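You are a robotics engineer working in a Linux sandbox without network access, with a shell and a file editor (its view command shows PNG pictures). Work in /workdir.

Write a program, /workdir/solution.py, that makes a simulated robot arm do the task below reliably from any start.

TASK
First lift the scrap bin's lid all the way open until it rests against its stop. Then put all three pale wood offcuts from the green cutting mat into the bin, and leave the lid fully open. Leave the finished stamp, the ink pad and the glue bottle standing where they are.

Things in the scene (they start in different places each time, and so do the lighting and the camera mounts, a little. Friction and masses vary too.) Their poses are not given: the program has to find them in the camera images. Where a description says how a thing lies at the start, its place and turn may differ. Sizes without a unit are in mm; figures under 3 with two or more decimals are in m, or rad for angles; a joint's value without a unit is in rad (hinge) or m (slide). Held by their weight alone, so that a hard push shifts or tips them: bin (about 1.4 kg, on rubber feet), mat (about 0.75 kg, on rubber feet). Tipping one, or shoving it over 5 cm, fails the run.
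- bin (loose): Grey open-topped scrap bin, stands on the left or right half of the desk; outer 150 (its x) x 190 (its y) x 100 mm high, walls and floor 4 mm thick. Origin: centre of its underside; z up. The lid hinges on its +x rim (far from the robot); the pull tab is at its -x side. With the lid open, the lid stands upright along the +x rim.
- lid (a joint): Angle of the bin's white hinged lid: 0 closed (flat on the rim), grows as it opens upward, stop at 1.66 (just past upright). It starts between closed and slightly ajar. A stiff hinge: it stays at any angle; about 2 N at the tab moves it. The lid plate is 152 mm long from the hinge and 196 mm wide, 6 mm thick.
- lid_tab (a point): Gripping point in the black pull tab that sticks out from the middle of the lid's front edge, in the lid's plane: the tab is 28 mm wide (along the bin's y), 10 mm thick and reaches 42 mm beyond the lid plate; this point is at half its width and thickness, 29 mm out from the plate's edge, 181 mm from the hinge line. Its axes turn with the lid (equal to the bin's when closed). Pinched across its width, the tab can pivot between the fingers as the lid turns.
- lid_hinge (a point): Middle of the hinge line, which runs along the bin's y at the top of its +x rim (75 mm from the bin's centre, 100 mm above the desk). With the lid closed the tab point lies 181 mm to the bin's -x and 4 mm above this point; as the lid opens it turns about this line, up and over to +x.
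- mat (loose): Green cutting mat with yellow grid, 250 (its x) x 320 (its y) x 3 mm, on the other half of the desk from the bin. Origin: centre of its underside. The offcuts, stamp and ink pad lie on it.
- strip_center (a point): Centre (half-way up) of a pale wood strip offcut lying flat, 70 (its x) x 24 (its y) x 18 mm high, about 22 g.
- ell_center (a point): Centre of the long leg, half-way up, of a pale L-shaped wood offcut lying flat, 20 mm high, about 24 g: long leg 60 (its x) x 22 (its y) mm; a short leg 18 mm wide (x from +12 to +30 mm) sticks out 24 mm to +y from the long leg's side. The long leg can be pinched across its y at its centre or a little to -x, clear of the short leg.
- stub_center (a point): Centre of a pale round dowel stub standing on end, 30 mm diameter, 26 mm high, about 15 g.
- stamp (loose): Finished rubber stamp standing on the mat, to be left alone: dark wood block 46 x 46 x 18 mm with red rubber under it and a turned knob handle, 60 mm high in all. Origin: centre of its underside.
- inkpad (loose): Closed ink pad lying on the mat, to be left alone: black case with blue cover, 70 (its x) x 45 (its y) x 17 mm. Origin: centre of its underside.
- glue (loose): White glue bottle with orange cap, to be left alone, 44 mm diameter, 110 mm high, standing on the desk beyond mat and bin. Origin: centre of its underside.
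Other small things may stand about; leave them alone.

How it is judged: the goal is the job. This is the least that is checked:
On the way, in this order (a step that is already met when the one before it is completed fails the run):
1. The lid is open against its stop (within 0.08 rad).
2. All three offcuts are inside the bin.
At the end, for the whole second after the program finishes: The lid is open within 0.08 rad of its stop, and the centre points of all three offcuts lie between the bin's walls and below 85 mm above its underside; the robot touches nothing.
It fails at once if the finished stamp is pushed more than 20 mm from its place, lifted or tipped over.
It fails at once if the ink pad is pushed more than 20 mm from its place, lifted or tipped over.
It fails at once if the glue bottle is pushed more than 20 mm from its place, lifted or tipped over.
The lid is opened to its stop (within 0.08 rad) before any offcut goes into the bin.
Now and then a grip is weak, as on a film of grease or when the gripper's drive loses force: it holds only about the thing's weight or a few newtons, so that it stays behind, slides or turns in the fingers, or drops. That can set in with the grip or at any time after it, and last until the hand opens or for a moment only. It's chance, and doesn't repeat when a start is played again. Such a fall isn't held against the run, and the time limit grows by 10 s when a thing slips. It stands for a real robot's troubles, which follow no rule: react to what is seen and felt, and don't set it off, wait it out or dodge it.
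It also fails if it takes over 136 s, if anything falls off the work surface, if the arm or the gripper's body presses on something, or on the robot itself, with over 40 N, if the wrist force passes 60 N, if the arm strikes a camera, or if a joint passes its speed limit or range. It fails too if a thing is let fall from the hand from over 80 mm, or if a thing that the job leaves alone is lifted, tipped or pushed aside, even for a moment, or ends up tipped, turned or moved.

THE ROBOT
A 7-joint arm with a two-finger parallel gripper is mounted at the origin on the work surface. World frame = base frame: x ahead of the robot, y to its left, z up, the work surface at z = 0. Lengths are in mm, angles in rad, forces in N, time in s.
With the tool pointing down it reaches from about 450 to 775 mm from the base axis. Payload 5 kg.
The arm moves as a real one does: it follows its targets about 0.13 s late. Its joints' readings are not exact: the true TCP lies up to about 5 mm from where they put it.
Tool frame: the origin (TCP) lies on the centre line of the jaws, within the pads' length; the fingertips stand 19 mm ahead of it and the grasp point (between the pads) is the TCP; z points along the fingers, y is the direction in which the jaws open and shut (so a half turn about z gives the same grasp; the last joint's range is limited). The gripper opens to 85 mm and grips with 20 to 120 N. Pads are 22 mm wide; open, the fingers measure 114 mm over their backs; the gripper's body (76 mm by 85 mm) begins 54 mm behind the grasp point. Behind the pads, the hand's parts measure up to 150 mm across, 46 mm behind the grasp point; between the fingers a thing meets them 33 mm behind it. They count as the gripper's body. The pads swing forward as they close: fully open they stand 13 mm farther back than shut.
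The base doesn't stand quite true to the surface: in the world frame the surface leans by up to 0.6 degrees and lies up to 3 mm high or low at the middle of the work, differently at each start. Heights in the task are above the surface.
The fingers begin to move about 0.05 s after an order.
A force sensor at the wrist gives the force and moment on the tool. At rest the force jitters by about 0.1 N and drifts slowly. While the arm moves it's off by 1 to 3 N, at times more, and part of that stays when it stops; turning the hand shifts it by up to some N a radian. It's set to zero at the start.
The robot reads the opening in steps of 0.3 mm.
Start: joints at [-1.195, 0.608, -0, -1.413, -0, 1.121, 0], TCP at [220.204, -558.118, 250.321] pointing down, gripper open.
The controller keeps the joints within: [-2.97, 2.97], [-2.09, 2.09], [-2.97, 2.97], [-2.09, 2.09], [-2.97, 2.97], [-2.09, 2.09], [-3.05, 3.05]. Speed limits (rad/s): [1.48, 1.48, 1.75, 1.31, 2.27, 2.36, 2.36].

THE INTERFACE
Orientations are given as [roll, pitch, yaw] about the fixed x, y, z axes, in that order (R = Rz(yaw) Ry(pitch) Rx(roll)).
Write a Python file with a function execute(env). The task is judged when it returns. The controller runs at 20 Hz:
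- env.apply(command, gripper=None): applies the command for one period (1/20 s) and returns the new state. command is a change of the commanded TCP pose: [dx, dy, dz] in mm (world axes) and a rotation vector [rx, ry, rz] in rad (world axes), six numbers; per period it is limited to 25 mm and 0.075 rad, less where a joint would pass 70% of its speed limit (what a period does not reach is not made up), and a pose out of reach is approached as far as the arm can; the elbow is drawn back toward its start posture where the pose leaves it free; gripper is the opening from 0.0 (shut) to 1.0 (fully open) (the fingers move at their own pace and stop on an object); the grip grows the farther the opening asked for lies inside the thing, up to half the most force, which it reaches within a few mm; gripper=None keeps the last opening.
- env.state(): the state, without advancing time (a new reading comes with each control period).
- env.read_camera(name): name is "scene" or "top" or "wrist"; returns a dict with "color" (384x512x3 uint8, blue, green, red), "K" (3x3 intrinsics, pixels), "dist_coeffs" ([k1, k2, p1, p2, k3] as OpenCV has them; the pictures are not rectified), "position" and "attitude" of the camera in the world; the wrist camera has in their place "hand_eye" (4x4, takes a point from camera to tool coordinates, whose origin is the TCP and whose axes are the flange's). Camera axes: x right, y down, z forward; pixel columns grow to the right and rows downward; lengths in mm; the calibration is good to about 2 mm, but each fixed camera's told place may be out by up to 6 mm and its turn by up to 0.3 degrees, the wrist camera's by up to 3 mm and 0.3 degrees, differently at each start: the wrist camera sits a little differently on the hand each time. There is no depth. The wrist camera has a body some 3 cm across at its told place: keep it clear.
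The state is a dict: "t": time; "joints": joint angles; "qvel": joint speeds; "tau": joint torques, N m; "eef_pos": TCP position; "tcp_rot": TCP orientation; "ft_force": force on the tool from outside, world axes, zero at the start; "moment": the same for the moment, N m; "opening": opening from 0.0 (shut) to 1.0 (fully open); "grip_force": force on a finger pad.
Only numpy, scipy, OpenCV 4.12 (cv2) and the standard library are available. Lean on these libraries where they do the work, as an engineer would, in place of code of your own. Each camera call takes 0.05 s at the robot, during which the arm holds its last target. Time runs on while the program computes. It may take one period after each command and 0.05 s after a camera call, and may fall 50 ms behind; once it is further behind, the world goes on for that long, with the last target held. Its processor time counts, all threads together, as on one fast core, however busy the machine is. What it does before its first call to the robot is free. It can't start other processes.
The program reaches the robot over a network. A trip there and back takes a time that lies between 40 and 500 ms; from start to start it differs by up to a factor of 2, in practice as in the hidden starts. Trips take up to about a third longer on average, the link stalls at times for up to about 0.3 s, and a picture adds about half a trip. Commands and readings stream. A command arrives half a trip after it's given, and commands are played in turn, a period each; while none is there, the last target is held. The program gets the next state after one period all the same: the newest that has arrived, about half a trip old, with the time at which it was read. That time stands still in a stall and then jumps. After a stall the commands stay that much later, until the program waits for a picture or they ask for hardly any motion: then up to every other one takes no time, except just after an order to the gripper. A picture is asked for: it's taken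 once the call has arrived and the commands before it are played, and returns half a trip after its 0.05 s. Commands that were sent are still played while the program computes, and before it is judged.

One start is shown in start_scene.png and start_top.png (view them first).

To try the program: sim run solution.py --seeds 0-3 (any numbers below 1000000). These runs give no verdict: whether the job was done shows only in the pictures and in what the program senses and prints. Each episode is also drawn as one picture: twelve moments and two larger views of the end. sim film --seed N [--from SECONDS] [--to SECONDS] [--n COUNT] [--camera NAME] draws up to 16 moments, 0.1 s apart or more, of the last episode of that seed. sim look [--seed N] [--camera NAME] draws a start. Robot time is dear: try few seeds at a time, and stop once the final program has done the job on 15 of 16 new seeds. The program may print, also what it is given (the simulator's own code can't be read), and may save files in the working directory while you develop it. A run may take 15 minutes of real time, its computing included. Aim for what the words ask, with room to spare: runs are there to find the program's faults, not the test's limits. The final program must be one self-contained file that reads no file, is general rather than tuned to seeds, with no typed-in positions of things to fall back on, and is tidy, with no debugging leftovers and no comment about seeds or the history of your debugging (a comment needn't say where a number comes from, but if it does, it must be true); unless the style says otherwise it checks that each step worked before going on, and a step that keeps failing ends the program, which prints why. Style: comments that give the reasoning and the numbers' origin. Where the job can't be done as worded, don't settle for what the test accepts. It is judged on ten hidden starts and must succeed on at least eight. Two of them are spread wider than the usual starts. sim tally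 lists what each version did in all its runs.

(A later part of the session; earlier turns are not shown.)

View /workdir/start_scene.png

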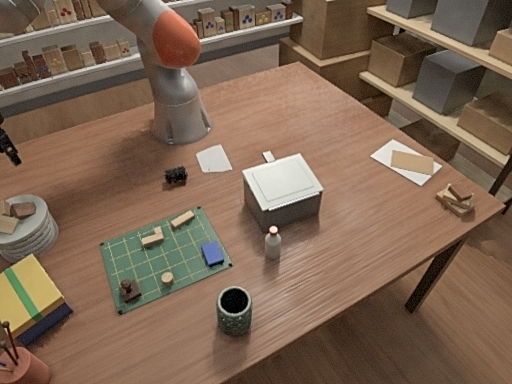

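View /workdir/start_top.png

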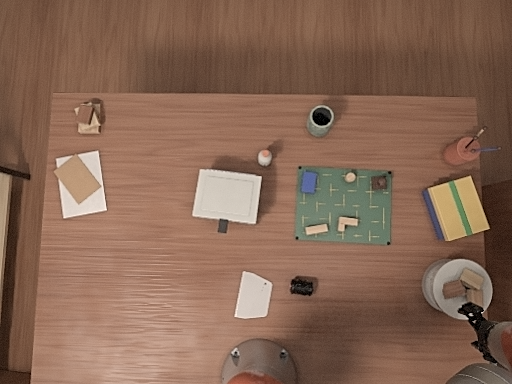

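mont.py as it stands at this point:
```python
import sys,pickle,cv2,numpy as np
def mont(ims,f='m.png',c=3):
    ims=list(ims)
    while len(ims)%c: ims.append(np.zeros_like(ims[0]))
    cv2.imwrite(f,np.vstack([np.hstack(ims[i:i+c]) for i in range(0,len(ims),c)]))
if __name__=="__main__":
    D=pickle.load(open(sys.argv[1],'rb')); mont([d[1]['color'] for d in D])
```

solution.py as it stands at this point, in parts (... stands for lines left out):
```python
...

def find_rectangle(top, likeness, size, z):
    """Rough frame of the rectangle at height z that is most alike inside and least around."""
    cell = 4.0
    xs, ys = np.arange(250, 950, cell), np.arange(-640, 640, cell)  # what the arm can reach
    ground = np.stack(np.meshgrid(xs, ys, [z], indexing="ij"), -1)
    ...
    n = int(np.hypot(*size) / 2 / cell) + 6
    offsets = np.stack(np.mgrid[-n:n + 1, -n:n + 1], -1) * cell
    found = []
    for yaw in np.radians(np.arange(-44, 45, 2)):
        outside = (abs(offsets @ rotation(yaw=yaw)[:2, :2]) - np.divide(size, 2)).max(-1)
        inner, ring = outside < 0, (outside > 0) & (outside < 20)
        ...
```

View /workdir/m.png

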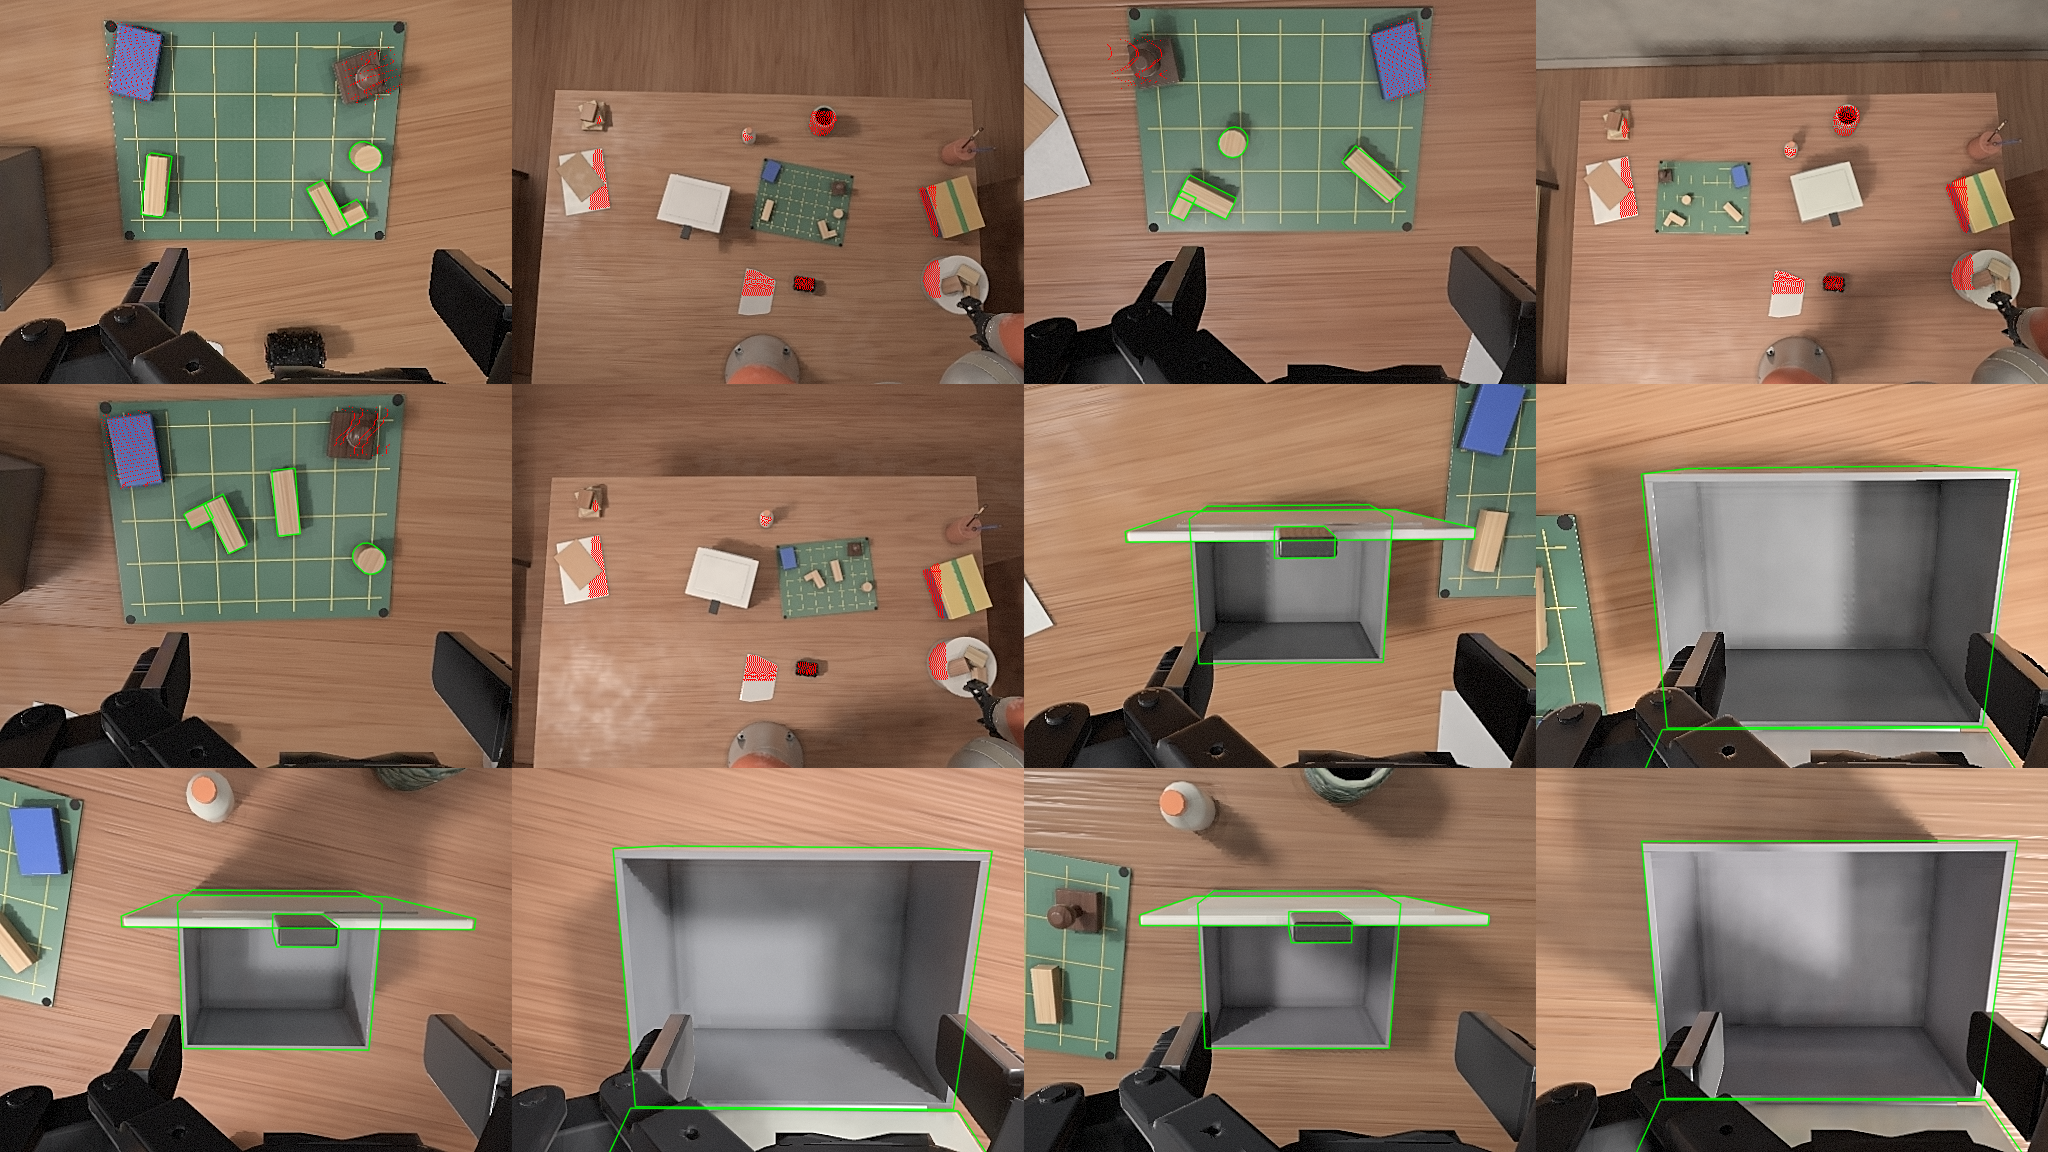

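```bash
cd /workdir; sed -i 's/    cell = 4.0/    cell = 6.0/; s/np.arange(-44, 45, 2)/np.arange(-45, 46, 3)/' solution.py
cat > harness.py <<'E'

# ---- development harness
import pickle, traceback
_execute=execute
class Rec:
    def __init__(s,env): s.e=env; s.log=[]; s.pics=[]; s.job=None; s.hook=None
    def state(s): return s.e.state()
    def apply(s,c,g=None):
        if s.hook: g=s.hook(s,g)
        st=s.e.apply(c,g); s.log.append((s.job.arm.pose.copy(),s.job.arm.jaws,st)); return st
    def read_camera(s,n):
        c=s.e.read_camera(n); s.pics.append((n,c,s.e.state(),s.job.arm.pose.copy(),dict((k,(RESTS[k].index(v.rest) if 0 else [r is v.rest for r in RESTS[k]].index(True),v.frame)) for k,v in s.job.pieces.items()))); return c
HOOK=None
def execute(env):
    R=Rec(env); job=Job(R); R.job=job; R.hook=HOOK
    try: job.run(); job.report("done")
    except Failure as f: job.report(f"stopped: {f}")
    except Exception: print(traceback.format_exc())
    print("mount",job.arm.mount_error.round(1),"bin",job.bin.round(3),"hue",job.wood_hue,"max dev",max(np.abs(p[2]['eef_pos']-p[3][:3]).max() for p in R.pics).round(1))
    name=f"data/r_{int(job.mat[0])}_{int(job.mat[1])}.pkl"; print(name)
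    pickle.dump((R.pics,R.log,job.bin,job.mat,job.wood_hue,job.arm.mount_error,job.clutter),open(name,"wb"))
E
cat solution.py harness.py > dev.py; sim run dev.py --seeds 0-2
```

```text
seed 0: ran (61.48 s, 1.02 s of it while the program computed)
  peaks (forces smoothed over 0.04 s; joint_speed as a share of its limit): {'wrist_N': 7.81, 'joint_speed': 0.68}
  printed:
      8.8 s: bin at [580. 137.   5.], lid at 0.09 rad, mat at [ 592. -205.    5.]
     18.6 s: lid at 1.650 rad
     30.8 s: ell is in the bin
     44.2 s: strip is in the bin
     55.3 s: stub is in the bin
     59.9 s: lid at 1.662 rad
     59.9 s: done
    mount [1.3 0.5 0.3] bin [ 5.81332e+02  1.35573e+02  2.11500e+00 -2.30000e-01  1.66200e+00] hue 25.59911 max dev 7.0
    data/r_592_-204.pkl
seed 1: ran (57.65 s, 0.97 s of it while the program computed)
  peaks (forces smoothed over 0.04 s; joint_speed as a share of its limit): {'wrist_N': 8.99, 'joint_speed': 0.69}
  printed:
      9.8 s: bin at [ 589. -108.    0.], lid at 0.19 rad, mat at [590. 306.   4.]
     19.2 s: lid at 1.655 rad
     31.1 s: ell is in the bin
     40.8 s: strip is in the bin
     51.7 s: stub is in the bin
     56.0 s: lid at 1.658 rad
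     56.0 s: done
    mount [0.8 3.3 0.2] bin [ 5.88313e+02 -1.08001e+02  2.18000e+00  2.30000e-01  1.65800e+00] hue 26.747316 max dev 4.4
    data/r_590_305.pkl
seed 2: ran (55.94 s, 0.85 s of it while the program computed)
  peaks (forces smoothed over 0.04 s; joint_speed as a share of its limit): {'wrist_N': 21.6, 'joint_speed': 0.7}
  printed:
      8.3 s: bin at [543. 226.   3.], lid at 0.18 rad, mat at [ 567. -129.    1.]
     17.7 s: lid at 1.657 rad
     29.4 s: ell is in the bin
     38.8 s: strip is in the bin
     49.8 s: stub is in the bin
     54.4 s: lid at 1.665 rad
     54.4 s: done
    mount [ 2.1  0.9 -0.5] bin [ 5.41519e+02  2.27758e+02  2.47200e+00 -2.07000e-01  1.66500e+00] hue 28.505697 max dev 71.2
    data/r_566_-128.pkl
seed 0 drawn, picture: /workdir/pics/film_10_0.png
seed 1 drawn, picture: /workdir/pics/film_10_1.png
seed 2 drawn, picture: /workdir/pics/film_10_2.png
3 run
```

View /workdir/pics/film_10_2.png

```bash
cd /workdir; cat > an.py <<'E'
import sys,pickle,numpy as np
from solution import *
from mont import mont
np.set_printoptions(precision=2,suppress=True,linewidth=170)
pics,log,b,m,hue,me,cl=pickle.load(open(sys.argv[1],'rb'))
ims=[]
for n,c,s,p,pc in pics:
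    print(n,round(s['t'],1),p,(s['eef_pos']-p[:3]),round(wrap(s['tcp_rot'][2]-p[3]),3),abs(s['qvel']).max().round(3))
    im=c['color'].copy(); cv2.putText(im,f"{s['t']:.1f}",(5,20),0,.7,(0,255,255),2); ims.append(im)
mont(ims,c=4)
if len(sys.argv)>2:
    t0,t1,k=map(float,sys.argv[2:5])
    for p,j,s in log[::int(k)]:
        if t0<s['t']<t1: print(round(s['t'],2),p,round(j,1),'|',s['eef_pos'].round(1),round(s['opening']*85,1),round(s['grip_force'],1),s['ft_force'].round(1),s['joints'])
E
python3 an.py data/r_566_-128.pkl 8 40 5
```

View /workdir/m.png

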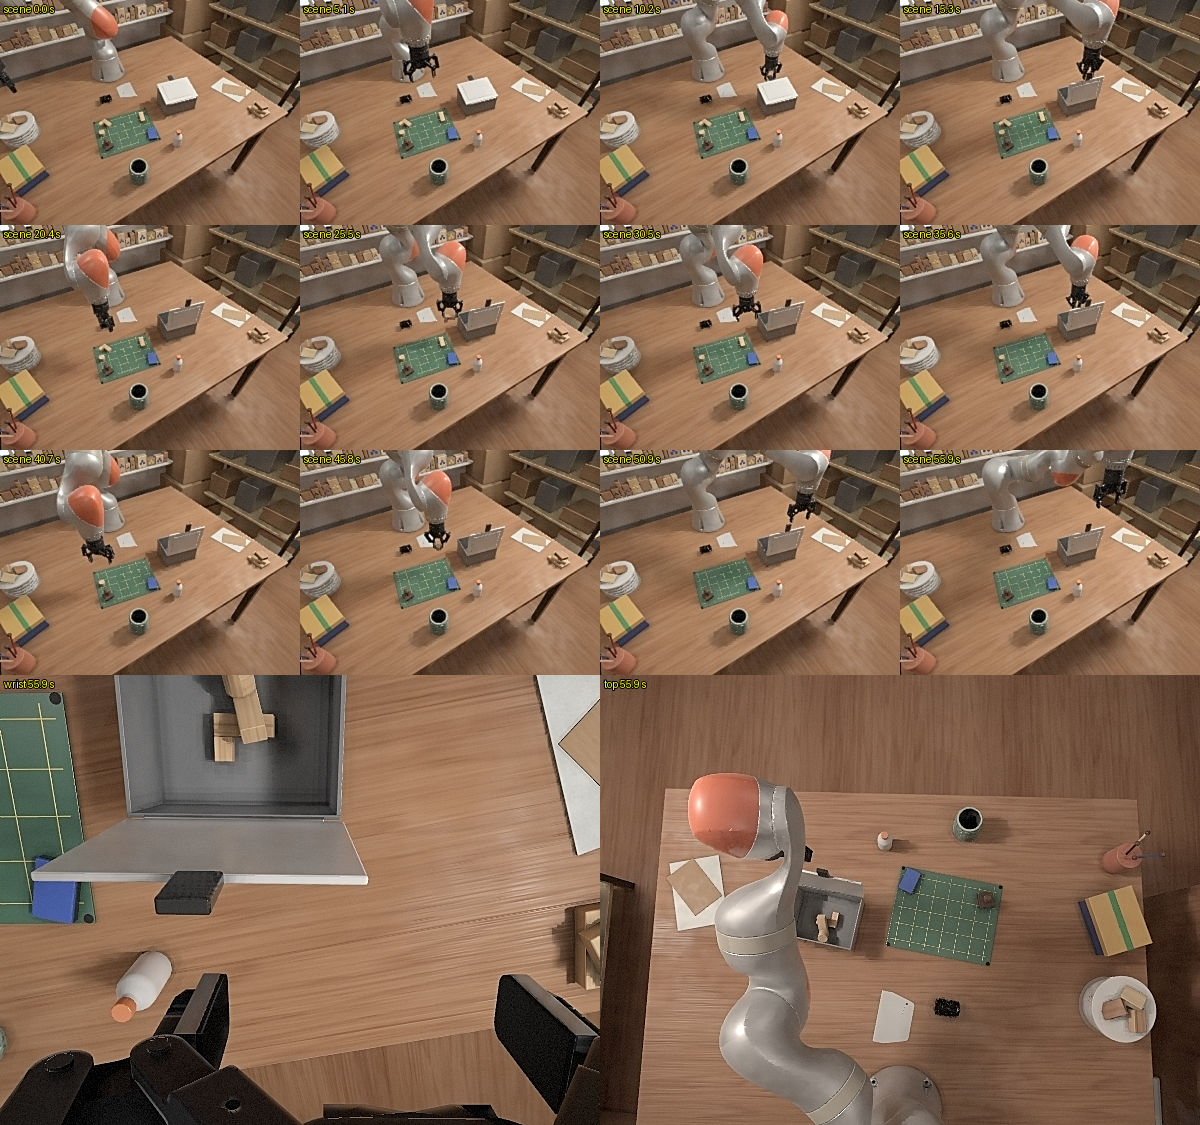

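```text
wrist 0.3 [ 220.21 -558.11  250.32   -1.19    0.  ] [-0.01 -0.   -0.  ] -0.0 0.003
top 0.9 [ 220.21 -558.11  250.32   -1.19    0.  ] [-0.01 -0.01 -0.  ] -0.0 0.003
wrist 4.3 [ 564.87 -149.75  345.     -0.16    0.  ] [-0.    0.02  0.  ] 0.0 0.009
wrist 6.6 [526.28 208.6  330.    -0.21   0.  ] [-0.01 -0.01 -0.01] -0.0 0.015
wrist 8.3 [437.37 247.77 214.74  -0.2    0.  ] [0.   0.   0.01] 0.0 0.008
wrist 17.7 [617.44 211.05 357.79  -0.2    0.  ] [ 0. -0. -0.] -0.0 0.004
wrist 21.2 [ 472.48 -200.07  172.66    1.92    0.  ] [ 0.01 -0.    0.  ] 0.0 0.012
wrist 29.4 [536.47 228.22 172.66   2.94   0.  ] [-0.01 -0.   -0.01] -0.0 0.007
wrist 31.4 [534.25  -7.4  172.66   2.79   0.  ] [ 0.01  0.   -0.  ] 0.0 0.003
wrist 38.8 [536.47 228.22 172.66   2.94   0.  ] [-0.   -0.02  0.  ] 0.0 0.003
wrist 41.4 [ 527.13 -248.78  172.66    2.44    0.  ] [-0.    0.01 -0.  ] -0.0 0.008
wrist 49.8 [536.47 228.22 172.66   2.94   0.  ] [-0.    0.    0.01] 0.0 0.003
wrist 54.4 [637.48 208.06 377.66   2.94   0.  ] [18.47 71.22  7.01] 0.007 0.002
8.47 [438.62 247.57 214.75  -0.2    0.  ] 56.0 | [437.4 247.8 214.7] 85.1 0.0 [ 0.4 -0.1  0.2] [ 0.4   0.46  0.15 -1.77 -0.08  0.92  0.79]
8.68 [441.74 247.06 214.75  -0.2    0.  ] 56.0 | [437.5 247.7 214.7] 81.6 0.0 [ 0.2  0.  -0. ] [ 0.4   0.46  0.15 -1.77 -0.08  0.92  0.79]
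8.96 [441.74 247.06 200.82  -0.2    0.  ] 56.0 | [440.4 247.3 214.7] 55.9 0.0 [ 0.   0.2 -0.4] [ 0.4   0.46  0.14 -1.76 -0.08  0.92  0.78]
9.19 [441.74 247.06 169.25  -0.2    0.  ] 56.0 | [441.8 247.1 210.2] 55.9 0.0 [0.3 0.  0.3] [ 0.41  0.47  0.13 -1.76 -0.07  0.92  0.77]
9.46 [441.74 247.06 143.99  -0.2    0.  ] 56.0 | [441.8 247.1 186. ] 55.9 0.0 [0.7 0.1 1. ] [ 0.42  0.51  0.11 -1.78 -0.07  0.86  0.77]
9.62 [441.74 247.06 139.66  -0.2    0.  ] 56.0 | [441.8 247.1 166.3] 55.9 0.0 [-0.3 -0.2 -0.4] [ 0.43  0.54  0.11 -1.79 -0.07  0.82  0.77]
9.95 [441.74 247.06 139.66  -0.2    0.  ] 0.0 | [441.7 247.  141.2] 55.9 0.0 [-0.1  0.  -0.7] [ 0.44  0.58  0.09 -1.8  -0.07  0.76  0.77]
10.22 [441.74 247.06 139.66  -0.2    0.  ] 0.0 | [441.7 247.1 139.7] 44.0 0.0 [ 0.1 -0.  -0.2] [ 0.45  0.58  0.08 -1.8  -0.07  0.76  0.77]
10.45 [441.74 247.06 139.66  -0.2    0.  ] 0.0 | [441.7 247.1 139.7] 26.9 59.2 [-0.4  1.2 -0.2] [ 0.45  0.58  0.08 -1.8  -0.06  0.76  0.76]
10.71 [441.74 247.06 139.66  -0.2    0.  ] 27.3 | [441.7 247.1 139.7] 26.9 59.2 [-0.3  1.2 -0.3] [ 0.46  0.58  0.07 -1.8  -0.06  0.76  0.76]
10.93 [442.3  246.95 142.33  -0.2    0.  ] 27.3 | [441.7 247.1 139.7] 26.9 59.2 [-0.5  1.2 -0.4] [ 0.46  0.58  0.07 -1.8  -0.05  0.76  0.75]
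11.18 [444.59 246.48 151.6   -0.2    0.  ] 27.3 | [441.7 247.1 139.7] 27.5 25.7 [ 0.   1.  -2.1] [ 0.46  0.58  0.06 -1.8  -0.05  0.76  0.75]
11.46 [449.6  245.45 167.16  -0.2    0.  ] 27.3 | [442.7 246.9 144.3] 27.5 25.5 [ 0.7  1.3 -4.2] [ 0.47  0.58  0.06 -1.8  -0.04  0.77  0.75]
11.69 [457.15 243.9  184.64  -0.2    0.  ] 27.3 | [445.3 246.2 154.2] 27.5 25.5 [ 1.  -0.6 -4.8] [ 0.47  0.56  0.05 -1.79 -0.04  0.79  0.74]
11.94 [466.48 241.99 201.2   -0.2    0.  ] 27.3 | [450.9 245.  170.4] 27.5 25.5 [ 0.7 -2.  -4.1] [ 0.46  0.54  0.05 -1.76 -0.03  0.83  0.73]
12.21 [477.45 239.74 216.68  -0.2    0.  ] 27.3 | [459.3 243.2 188.7] 27.5 25.6 [ 0.2 -3.1 -4.7] [ 0.45  0.53  0.04 -1.73 -0.03  0.88  0.71]
12.47 [489.95 237.18 230.89  -0.2    0.  ] 27.3 | [469.4 241.1 205.5] 27.5 25.8 [-1.1 -3.1 -4.5] [ 0.45  0.52  0.04 -1.7  -0.02  0.93  0.7 ]
12.71 [503.82 234.34 243.69  -0.2    0.  ] 27.3 | [480.3 238.9 220.1] 27.5 26.0 [-1.7 -2.8 -3.5] [ 0.44  0.51  0.03 -1.66 -0.02  0.97  0.68]
12.97 [518.93 231.24 254.95  -0.2    0.  ] 27.3 | [493.6 236.2 234.4] 27.5 26.2 [-2.5 -2.5 -3.6] [ 0.42  0.52  0.03 -1.61 -0.02  1.02  0.66]
13.2 [535.11 227.93 264.54  -0.2    0.  ] 27.3 | [506.8 233.5 246. ] 27.5 26.5 [-3.2 -2.3 -3.5] [ 0.41  0.52  0.03 -1.56 -0.01  1.06  0.64]
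13.47 [552.18 224.43 272.34  -0.2    0.  ] 27.3 | [523.2 230.1 257.6] 27.5 26.7 [-3.8 -2.  -2.1] [ 0.4   0.54  0.02 -1.5  -0.01  1.1   0.63]
13.7 [569.96 220.78 278.26  -0.2    0.  ] 27.3 | [538.5 227.  266.2] 27.5 26.8 [-4.5 -2.9 -1.5] [ 0.39  0.56  0.02 -1.45 -0.01  1.13  0.61]
13.93 [588.25 217.03 282.26  -0.2    0.  ] 27.3 | [554.6 223.7 273.1] 27.5 27.0 [-4.4 -2.2 -0.4] [ 0.37  0.58  0.01 -1.39 -0.01  1.17  0.59]
14.22 [606.39 213.32 284.25  -0.2    0.  ] 27.3 | [574.9 219.6 279.4] 27.5 27.2 [-5.5 -2.4  0.5] [ 0.36  0.61  0.01 -1.32 -0.01  1.21  0.57]
14.46 [619.57 210.61 284.51  -0.2    0.  ] 27.3 | [592.7 215.9 282.8] 27.5 27.3 [-4.4 -2.   0.1] [ 0.34  0.65  0.01 -1.26 -0.    1.24  0.55]
14.71 [628.26 208.83 284.13  -0.2    0.  ] 27.3 | [609.8 212.5 284.3] 27.5 27.7 [-3.4 -1.7 -0.1] [ 0.33  0.68  0.01 -1.2  -0.    1.26  0.54]
14.97 [633.97 207.66 283.65  -0.2    0.  ] 27.3 | [622.1 210.  284.4] 27.5 28.0 [-4.3 -1.7  3.2] [ 0.32  0.71  0.   -1.15 -0.    1.28  0.53]
15.21 [637.72 206.89 283.27  -0.2    0.  ] 27.3 | [629.6 208.4 284.1] 27.5 28.1 [-3.6 -1.2  3.8] [ 0.32  0.73  0.   -1.12 -0.    1.29  0.52]
15.43 [640.2  206.39 283.03  -0.2    0.  ] 27.3 | [634.4 207.5 283.7] 27.5 28.2 [-3.3 -1.6  4.9] [ 0.31  0.74  0.   -1.1  -0.    1.3   0.52]
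15.68 [640.56 206.31 283.08  -0.2    0.  ] 27.3 | [637.9 206.8 283.3] 27.5 28.2 [-3.1 -1.2  4.2] [ 0.31  0.74  0.   -1.09 -0.    1.31  0.52]
15.96 [640.57 206.31 283.09  -0.2    0.  ] 56.0 | [640.2 206.3 283.1] 27.5 28.1 [-3.5 -0.8  3.5] [ 0.31  0.75  0.   -1.08 -0.    1.31  0.51]
16.21 [640.57 206.31 285.59  -0.2    0.  ] 85.0 | [640.6 206.3 283.1] 45.5 0.0 [-0.   0.3  0.3] [ 0.31  0.75  0.   -1.08 -0.    1.31  0.51]
16.46 [637.29 206.98 329.43  -0.2    0.  ] 85.0 | [640.6 206.3 283.1] 55.9 0.0 [-0.2  0.5 -0.1] [ 0.31  0.75  0.   -1.08 -0.    1.31  0.51]
16.71 [620.78 210.37 357.79  -0.2    0.  ] 85.0 | [640.4 206.3 302.8] 84.5 0.0 [-0.2 -0.3 -1.6] [ 0.31  0.74  0.   -1.05 -0.    1.35  0.51]
16.96 [617.44 211.05 357.79  -0.2    0.  ] 85.0 | [629.8 208.6 348.1] 85.1 0.0 [0.8 0.6 1.4] [ 0.32  0.69  0.   -1.02 -0.    1.43  0.52]
17.82 [617.45 211.05 357.78  -0.2    0.  ] 85.0 | [617.4 211.  357.8] 85.1 0.0 [ 0.1  0.2 -0.4] [ 0.33  0.66  0.   -1.05 -0.    1.43  0.53]
18.08 [609.29 187.93 347.37  -0.08   0.  ] 85.0 | [617.4 211.  357.8] 85.1 0.0 [ 0.3  0.1 -0.3] [ 0.33  0.66  0.   -1.05 -0.    1.43  0.53]
18.33 [590.88 135.71 323.86   0.19   0.  ] 85.0 | [614.  201.2 353.3] 85.1 0.0 [1.1 1.4 0.4] [ 0.31  0.64  0.01 -1.09 -0.01  1.41  0.47]
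18.59 [572.28  82.96 300.11   0.46   0.  ] 85.0 | [598.9 157.2 333.6] 85.1 0.0 [-0.   0.4 -0.8] [ 0.23  0.58  0.05 -1.23 -0.03  1.33  0.2 ]
18.83 [554.07  31.32 276.85   0.73   0.  ] 85.0 | [581.4 107.7 311.4] 85.1 0.0 [ 1.1  1.3 -0.2] [ 0.13  0.53  0.08 -1.37 -0.04  1.24 -0.12]
18.97 [536.2  -19.35 254.04   0.99   0.  ] 85.0 | [572.1  81.4 299.5] 85.1 0.0 [ 0.2  1.1 -0.8] [ 0.07  0.51  0.1  -1.43 -0.05  1.2  -0.29]
19.33 [518.61 -69.24 231.57   1.24   0.  ] 85.0 | [551.   22.4 273. ] 85.1 0.0 [0.3 1.8 0.6] [-0.05  0.48  0.13 -1.56 -0.07  1.11 -0.68]
19.58 [ 501.22 -118.56  209.36    1.5     0.  ] 85.0 | [537.7 -15.9 255.6] 85.1 0.0 [-0.6  0.  -0.5] [-0.14  0.47  0.15 -1.62 -0.08  1.05 -0.94]
19.83 [ 483.93 -167.59  187.28    1.75    0.  ] 85.0 | [520.2 -65.6 233.2] 85.1 0.0 [-0.4 -0.6 -0.1] [-0.26  0.48  0.17 -1.68 -0.09  0.99 -1.28]
20.07 [ 473.28 -197.78  173.69    1.91    0.  ] 85.0 | [ 504.  -111.7  212.5] 85.1 0.0 [-0.3  0.1  0.6] [-0.36  0.49  0.19 -1.73 -0.11  0.93 -1.59]
20.33 [ 472.48 -200.07  172.66    1.92    0.  ] 85.0 | [ 485.6 -163.7  189.1] 85.1 0.0 [-0.2 -1.4 -0.3] [-0.49  0.52  0.21 -1.76 -0.14  0.88 -1.94]
21.27 [ 472.48 -200.07  172.66    1.92    0.  ] 84 | [ 472.5 -200.   172.7] 85.1 0.0 [-0.6  0.4 -0.2] [-0.55  0.55  0.19 -1.76 -0.13  0.84 -2.21]
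21.52 [ 472.86 -199.54  147.13    1.89    0.  ] 84 | [ 472.5 -200.1  172.6] 85.1 0.0 [-0.6  0.1 -0.2] [-0.55  0.55  0.19 -1.76 -0.13  0.84 -2.21]
21.77 [ 473.02 -199.33   82.26    1.88    0.  ] 84 | [ 472.9 -199.9  164.8] 84.0 0.0 [-0.7 -0.4  1.8] [-0.53  0.56  0.18 -1.77 -0.13  0.83 -2.2 ]
22.04 [ 473.02 -199.33   47.38    1.88    0.  ] 84 | [ 473.4 -199.5  110.2] 84.0 0.0 [-0.4 -0.2 -0.2] [-0.51  0.65  0.14 -1.79 -0.13  0.71 -2.18]
22.27 [ 473.02 -199.33   31.68    1.88    0.  ] 84 | [ 473.  -199.3   62.9] 84.0 0.0 [-0.8 -0.5 -0.4] [-0.49  0.74  0.12 -1.79 -0.13  0.62 -2.17]
22.54 [ 473.02 -199.33   28.91    1.88    0.  ] 84 | [ 473.  -199.3   38.1] 84.0 0.0 [-0.4 -0.5 -0.5] [-0.47  0.79  0.1  -1.78 -0.13  0.57 -2.17]
22.78 [ 473.02 -199.33   28.91    1.88    0.  ] 0.0 | [ 473.  -199.3   29.5] 84.0 0.0 [-1.   0.   0.1] [-0.47  0.81  0.09 -1.78 -0.12  0.56 -2.18]
23.04 [ 473.02 -199.33   28.91    1.88    0.  ] 0.0 | [ 473.  -199.3   28.9] 64.7 0.0 [-0.4  0.3  0.3] [-0.46  0.81  0.08 -1.78 -0.11  0.55 -2.19]
23.26 [ 473.02 -199.33   28.91    1.88    0.  ] 0.0 | [ 473.1 -199.4   29.3] 57.9 59.4 [-4.8  1.8 21.3] [-0.46  0.81  0.08 -1.78 -0.1   0.55 -2.19]
23.53 [ 473.02 -199.33   28.91    1.88    0.  ] 58.3 | [ 473.1 -199.4   29.3] 57.9 59.4 [-4.5  1.8 21.2] [-0.45  0.81  0.07 -1.78 -0.09  0.55 -2.2 ]
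23.78 [ 473.02 -199.33   61.05    1.88    0.  ] 58.3 | [ 473.1 -199.4   29.3] 57.9 59.4 [-4.7  1.9 21.1] [-0.45  0.81  0.06 -1.78 -0.09  0.55 -2.21]
24.04 [ 473.15 -198.44  133.01    1.88    0.  ] 58.3 | [ 472.9 -199.2   40.1] 58.5 41.0 [-0.7 -0.4 -2.5] [-0.44  0.79  0.06 -1.78 -0.08  0.57 -2.21]
24.24 [ 478.52 -162.23  171.41    1.97    0.  ] 58.3 | [ 473.1 -199.4   82.1] 58.5 41.0 [-0.8 -0.4 -0.7] [-0.45  0.7   0.06 -1.79 -0.07  0.65 -2.22]
24.54 [489.35 -89.28 172.66   2.15   0.  ] 58.3 | [ 475.5 -185.4  156.5] 58.5 41.0 [-0.4 -2.6  2.7] [-0.43  0.56  0.08 -1.78 -0.06  0.8  -2.24]
24.77 [500.36 -15.1  172.66   2.34   0.  ] 58.3 | [ 483.6 -131.5  172. ] 58.5 41.0 [ 0.4 -0.1 -0.4] [-0.35  0.52  0.11 -1.8  -0.08  0.82 -2.25]
25.02 [511.37  59.09 172.66   2.52   0.  ] 58.3 | [494.5 -57.9 172.6] 58.5 41.0 [-0.4  1.1 -1.3] [-0.24  0.52  0.16 -1.81 -0.11  0.82 -2.26]
25.29 [522.38 133.28 172.66   2.71   0.  ] 58.3 | [506.2  21.  172.7] 58.5 41.0 [ 0.1  3.1 -1.3] [-0.12  0.54  0.2  -1.78 -0.14  0.84 -2.27]
25.54 [532.7  202.8  172.66   2.88   0.  ] 58.3 | [513.7  71.9 172.7] 58.5 41.0 [-1.5 -1.1 -0.3] [-0.03  0.56  0.23 -1.75 -0.16  0.85 -2.29]
25.78 [536.47 228.22 172.66   2.94   0.  ] 58.3 | [524.2 142.3 172.7] 58.5 41.0 [-0.   0.  -0.5] [ 0.08  0.61  0.26 -1.67 -0.19  0.89 -2.32]
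26.04 [536.47 228.22 151.23   2.94   0.  ] 58.3 | [533.7 208.2 172.7] 58.5 41.0 [-1.1  1.7 -0.3] [ 0.18  0.67  0.27 -1.57 -0.21  0.94 -2.37]
26.28 [536.47 228.22 103.49   2.94   0.  ] 58.3 | [536.4 227.5 170.8] 58.5 41.0 [-0.9  0.1  0. ] [ 0.22  0.69  0.26 -1.54 -0.2   0.95 -2.4 ]
26.52 [536.47 228.22  71.6    2.94   0.  ] 58.3 | [536.7 228.3 146.1] 58.5 41.0 [-0.5 -0.5  0.8] [ 0.24  0.72  0.23 -1.55 -0.19  0.9  -2.4 ]
26.77 [536.47 228.22  58.52   2.94   0.  ] 58.3 | [536.5 228.3 100.4] 58.5 41.0 [-0.2  0.2 -0.3] [ 0.27  0.79  0.2  -1.56 -0.19  0.81 -2.4 ]
27.02 [536.47 228.22  56.66   2.94   0.  ] 58.3 | [536.4 228.2  70.7] 58.5 41.0 [-0.6 -0.4 -1.7] [ 0.28  0.84  0.17 -1.56 -0.19  0.76 -2.41]
27.27 [536.47 228.22  56.66   2.94   0.  ] 84 | [536.4 228.2  58.6] 58.5 41.0 [-0.6 -0.1 -0.8] [ 0.3   0.86  0.15 -1.56 -0.17  0.74 -2.42]
27.54 [536.47 228.22  64.16   2.94   0.  ] 84 | [536.5 228.2  56.7] 65.3 0.0 [-0.7 -0.4  0.2] [ 0.31  0.86  0.14 -1.56 -0.16  0.73 -2.43]
27.79 [536.47 228.22 125.73   2.94   0.  ] 84 | [536.5 228.2  56.7] 84.0 0.0 [-0.6 -0.4  0.2] [ 0.31  0.86  0.13 -1.56 -0.14  0.73 -2.44]
28.02 [536.47 228.22 171.09   2.94   0.  ] 84 | [536.3 228.1  69.6] 84.0 0.0 [-0.5 -0.1 -2.4] [ 0.32  0.84  0.12 -1.56 -0.13  0.75 -2.45]
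28.28 [536.47 228.22 172.66   2.94   0.  ] 85.0 | [536.9 228.3 133.3] 84.0 0.0 [-0.4 -0.6  1.6] [ 0.32  0.73  0.12 -1.55 -0.11  0.87 -2.47]
28.52 [536.47 228.22 172.66   2.94   0.  ] 85.0 | [536.7 228.3 169.8] 84.8 0.0 [-0.3 -0.4  1.3] [ 0.32  0.68  0.12 -1.54 -0.09  0.93 -2.48]
28.78 [536.47 228.22 172.66   2.94   0.  ] 85.0 | [536.5 228.2 172.6] 85.1 0.0 [-0.  -0.5  0.1] [ 0.33  0.67  0.11 -1.53 -0.08  0.94 -2.48]
29.6 [536.23 203.22 172.65   2.93   0.  ] 85.0 | [536.5 228.2 172.7] 85.1 0.0 [-0.4 -0.5  0.2] [ 0.34  0.67  0.09 -1.53 -0.07  0.94 -2.49]
29.87 [535.47 123.23 172.66   2.88   0.  ] 85.0 | [536.3 220.6 172.6] 85.1 0.0 [-1.1  1.3 -0.6] [ 0.33  0.66  0.08 -1.55 -0.06  0.93 -2.5 ]
30.12 [534.66  37.07 172.66   2.82   0.  ] 85.0 | [536.3 160.7 172.7] 85.1 0.0 [-0.4 -0.2 -0.2] [ 0.25  0.63  0.06 -1.61 -0.05  0.9  -2.58]
30.36 [534.26  -6.24 172.66   2.79   0.  ] 85.0 | [535.7  80.2 172.7] 85.1 0.0 [-0.6 -1.2  0.3] [ 0.12  0.59  0.04 -1.67 -0.03  0.88 -2.68]
30.62 [534.25  -7.4  172.66   2.79   0.  ] 85.0 | [534.6   7.6 172.7] 85.1 0.0 [-1.  -2.3  0.3] [ 0.    0.58  0.01 -1.7  -0.01  0.87 -2.78]
31.49 [534.37  -7.26 172.29   2.8    0.  ] 48 | [534.3  -7.4 172.7] 85.1 0.0 [-0.6 -0.3 -0.1] [-0.02  0.58  0.01 -1.7  -0.01  0.87 -2.8 ]
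31.75 [534.94  -6.56 138.33   2.84   0.  ] 48 | [534.3  -7.4 172.6] 83.7 0.0 [-0.2 -0.7 -0.1] [-0.02  0.58  0.01 -1.7  -0.01  0.87 -2.8 ]
31.96 [535.05  -6.42  74.16   2.85   0.  ] 48 | [534.8  -7.  162.3] 55.0 0.0 [-0.4  0.1  0.6] [-0.02  0.59  0.01 -1.7  -0.01  0.85 -2.82]
32.23 [535.05  -6.42  44.23   2.85   0.  ] 48 | [535.5  -6.5 104.3] 47.9 0.0 [-0.5  0.2 -0.8] [-0.02  0.69  0.02 -1.72 -0.02  0.73 -2.85]
32.48 [535.05  -6.42  30.43   2.85   0.  ] 48 | [535.   -6.4  57.6] 47.9 0.0 [-0.7 -0.3 -0.8] [-0.02  0.78  0.02 -1.72 -0.02  0.64 -2.85]
32.75 [535.05  -6.42  28.91   2.85   0.  ] 0.0 | [534.9  -6.4  36.1] 47.9 0.0 [-0.6 -0.3 -0.1] [-0.02  0.82  0.01 -1.71 -0.02  0.6  -2.85]
32.97 [535.05  -6.42  28.91   2.85   0.  ] 0.0 | [535.   -6.4  29.9] 47.9 0.0 [-0.8 -0.  -0.4] [-0.02  0.84  0.01 -1.71 -0.02  0.59 -2.85]
33.24 [535.05  -6.42  28.91   2.85   0.  ] 0.0 | [535.1  -6.4  29. ] 22.2 61.0 [-5.7  0.  17.2] [-0.02  0.84  0.01 -1.71 -0.02  0.59 -2.85]
33.49 [535.05  -6.42  28.91   2.85   0.  ] 0.0 | [535.1  -6.4  29.1] 22.2 59.7 [-3.  -0.2 10.3] [-0.02  0.84  0.01 -1.71 -0.02  0.59 -2.85]
33.74 [535.05  -6.42  31.05   2.85   0.  ] 22.6 | [535.1  -6.4  29.1] 22.2 59.7 [-3.3 -0.3 10.5] [-0.02  0.84  0.01 -1.71 -0.02  0.59 -2.85]
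34.0 [535.05  -6.42  73.91   2.85   0.  ] 22.6 | [535.1  -6.4  29.1] 22.2 59.6 [-2.7 -0.3  8.6] [-0.02  0.84  0.01 -1.71 -0.02  0.59 -2.85]
34.24 [535.08  -2.49 144.98   2.85   0.  ] 22.6 | [534.9  -6.4  46.1] 22.8 41.5 [ 0.5 -0.6 -2. ] [-0.02  0.8   0.01 -1.72 -0.01  0.62 -2.85]
34.47 [535.36  44.83 172.66   2.87   0.  ] 22.6 | [535.4  -6.4 101.1] 22.8 41.5 [-0.5 -0.4 -1. ] [-0.02  0.7   0.01 -1.72 -0.01  0.72 -2.85]
34.74 [535.82 119.83 172.66   2.9    0.  ] 22.6 | [535.7  12.7 161.6] 22.8 41.5 [-1.4  2.3  1.7] [ 0.01  0.6   0.02 -1.7  -0.01  0.84 -2.82]
34.98 [536.26 193.17 172.66   2.93   0.  ] 22.6 | [535.9  60.  172.1] 22.8 41.5 [-1.3  0.6 -0.1] [ 0.09  0.59  0.03 -1.68 -0.02  0.87 -2.75]
35.23 [536.47 227.74 172.66   2.94   0.  ] 22.6 | [536.4 134.  172.7] 22.8 41.5 [ 0.4 -0.8 -0.3] [ 0.21  0.61  0.04 -1.64 -0.03  0.89 -2.64]
35.49 [536.47 228.22 158.37   2.94   0.  ] 22.6 | [536.6 203.6 172.7] 22.8 41.5 [-0.3  1.7 -0.6] [ 0.33  0.65  0.05 -1.57 -0.04  0.92 -2.54]
35.72 [536.47 228.22 115.26   2.94   0.  ] 22.6 | [536.5 226.7 172.2] 22.8 41.5 [-0.3  0.5  0.2] [ 0.36  0.67  0.05 -1.54 -0.04  0.94 -2.52]
35.98 [536.47 228.22  88.01   2.94   0.  ] 22.6 | [536.7 228.3 151.4] 22.8 41.5 [-0.7  0.1  1.5] [ 0.37  0.7   0.05 -1.54 -0.04  0.9  -2.52]
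36.24 [536.47 228.22  77.4    2.94   0.  ] 22.6 | [536.5 228.2 108. ] 22.8 41.5 [-0.5  0.1 -0.9] [ 0.38  0.77  0.04 -1.56 -0.04  0.82 -2.52]
36.48 [536.47 228.22  76.66   2.94   0.  ] 48 | [536.4 228.2  85.6] 22.8 41.5 [-0.9 -0.7 -0.4] [ 0.38  0.8   0.03 -1.56 -0.04  0.78 -2.52]
36.75 [536.47 228.22  76.66   2.94   0.  ] 48 | [536.4 228.2  77.1] 22.8 41.5 [-0.3 -0.2 -0.2] [ 0.38  0.82  0.03 -1.56 -0.03  0.76 -2.52]
36.99 [536.47 228.22  91.66   2.94   0.  ] 48 | [536.5 228.2  76.7] 39.6 0.0 [-0.2 -0.1  0.1] [ 0.38  0.82  0.03 -1.56 -0.03  0.76 -2.52]
37.24 [536.47 228.22 152.8    2.94   0.  ] 48 | [536.4 228.2  76.9] 47.9 0.0 [-0.2  0.1 -0.9] [ 0.38  0.82  0.03 -1.56 -0.03  0.76 -2.52]
37.49 [536.47 228.22 172.66   2.94   0.  ] 85.0 | [536.4 228.2 105.3] 47.9 0.0 [-0.2 -0.7 -2. ] [ 0.39  0.77  0.02 -1.56 -0.02  0.81 -2.53]
37.59 [536.47 228.22 172.66   2.94   0.  ] 85.0 | [536.7 228.3 129.9] 47.9 0.0 [ 0.1 -1.3  0.8] [ 0.39  0.73  0.02 -1.55 -0.02  0.86 -2.53]
37.99 [536.47 228.22 172.66   2.94   0.  ] 85.0 | [536.5 228.2 172.4] 71.5 0.0 [-0.9 -0.3  0.1] [ 0.39  0.67  0.02 -1.53 -0.02  0.94 -2.53]
38.88 [536.43 225.7  172.66   2.94   0.  ] 85.0 | [536.5 228.2 172.7] 85.1 0.0 [-0.7 -0.2 -0.2] [ 0.39  0.67  0.02 -1.53 -0.01  0.94 -2.53]
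39.15 [535.45 175.71 172.66   2.89   0.  ] 85.0 | [536.5 228.2 172.7] 85.1 0.0 [-0.4  0.3 -0.3] [ 0.39  0.67  0.02 -1.53 -0.01  0.94 -2.53]
39.4 [533.73  88.23 172.66   2.8    0.  ] 85.0 | [536.1 206.6 172.6] 85.1 0.0 [-0.5  2.5 -0.1] [ 0.36  0.65  0.01 -1.56 -0.01  0.93 -2.55]
39.65 [532.02   0.75 172.66   2.71   0.  ] 85.0 | [535.2 132.4 172.7] 85.1 0.0 [ 0.2 -0.6  0.6] [ 0.25  0.61 -0.02 -1.64  0.01  0.89 -2.61]
39.87 [530.31 -86.74 172.66   2.61   0.  ] 85.0 | [533.8  56.9 172.7] 85.1 0.0 [-0.  -0.1 -0.5] [ 0.14  0.58 -0.04 -1.69  0.03  0.87 -2.68]
```

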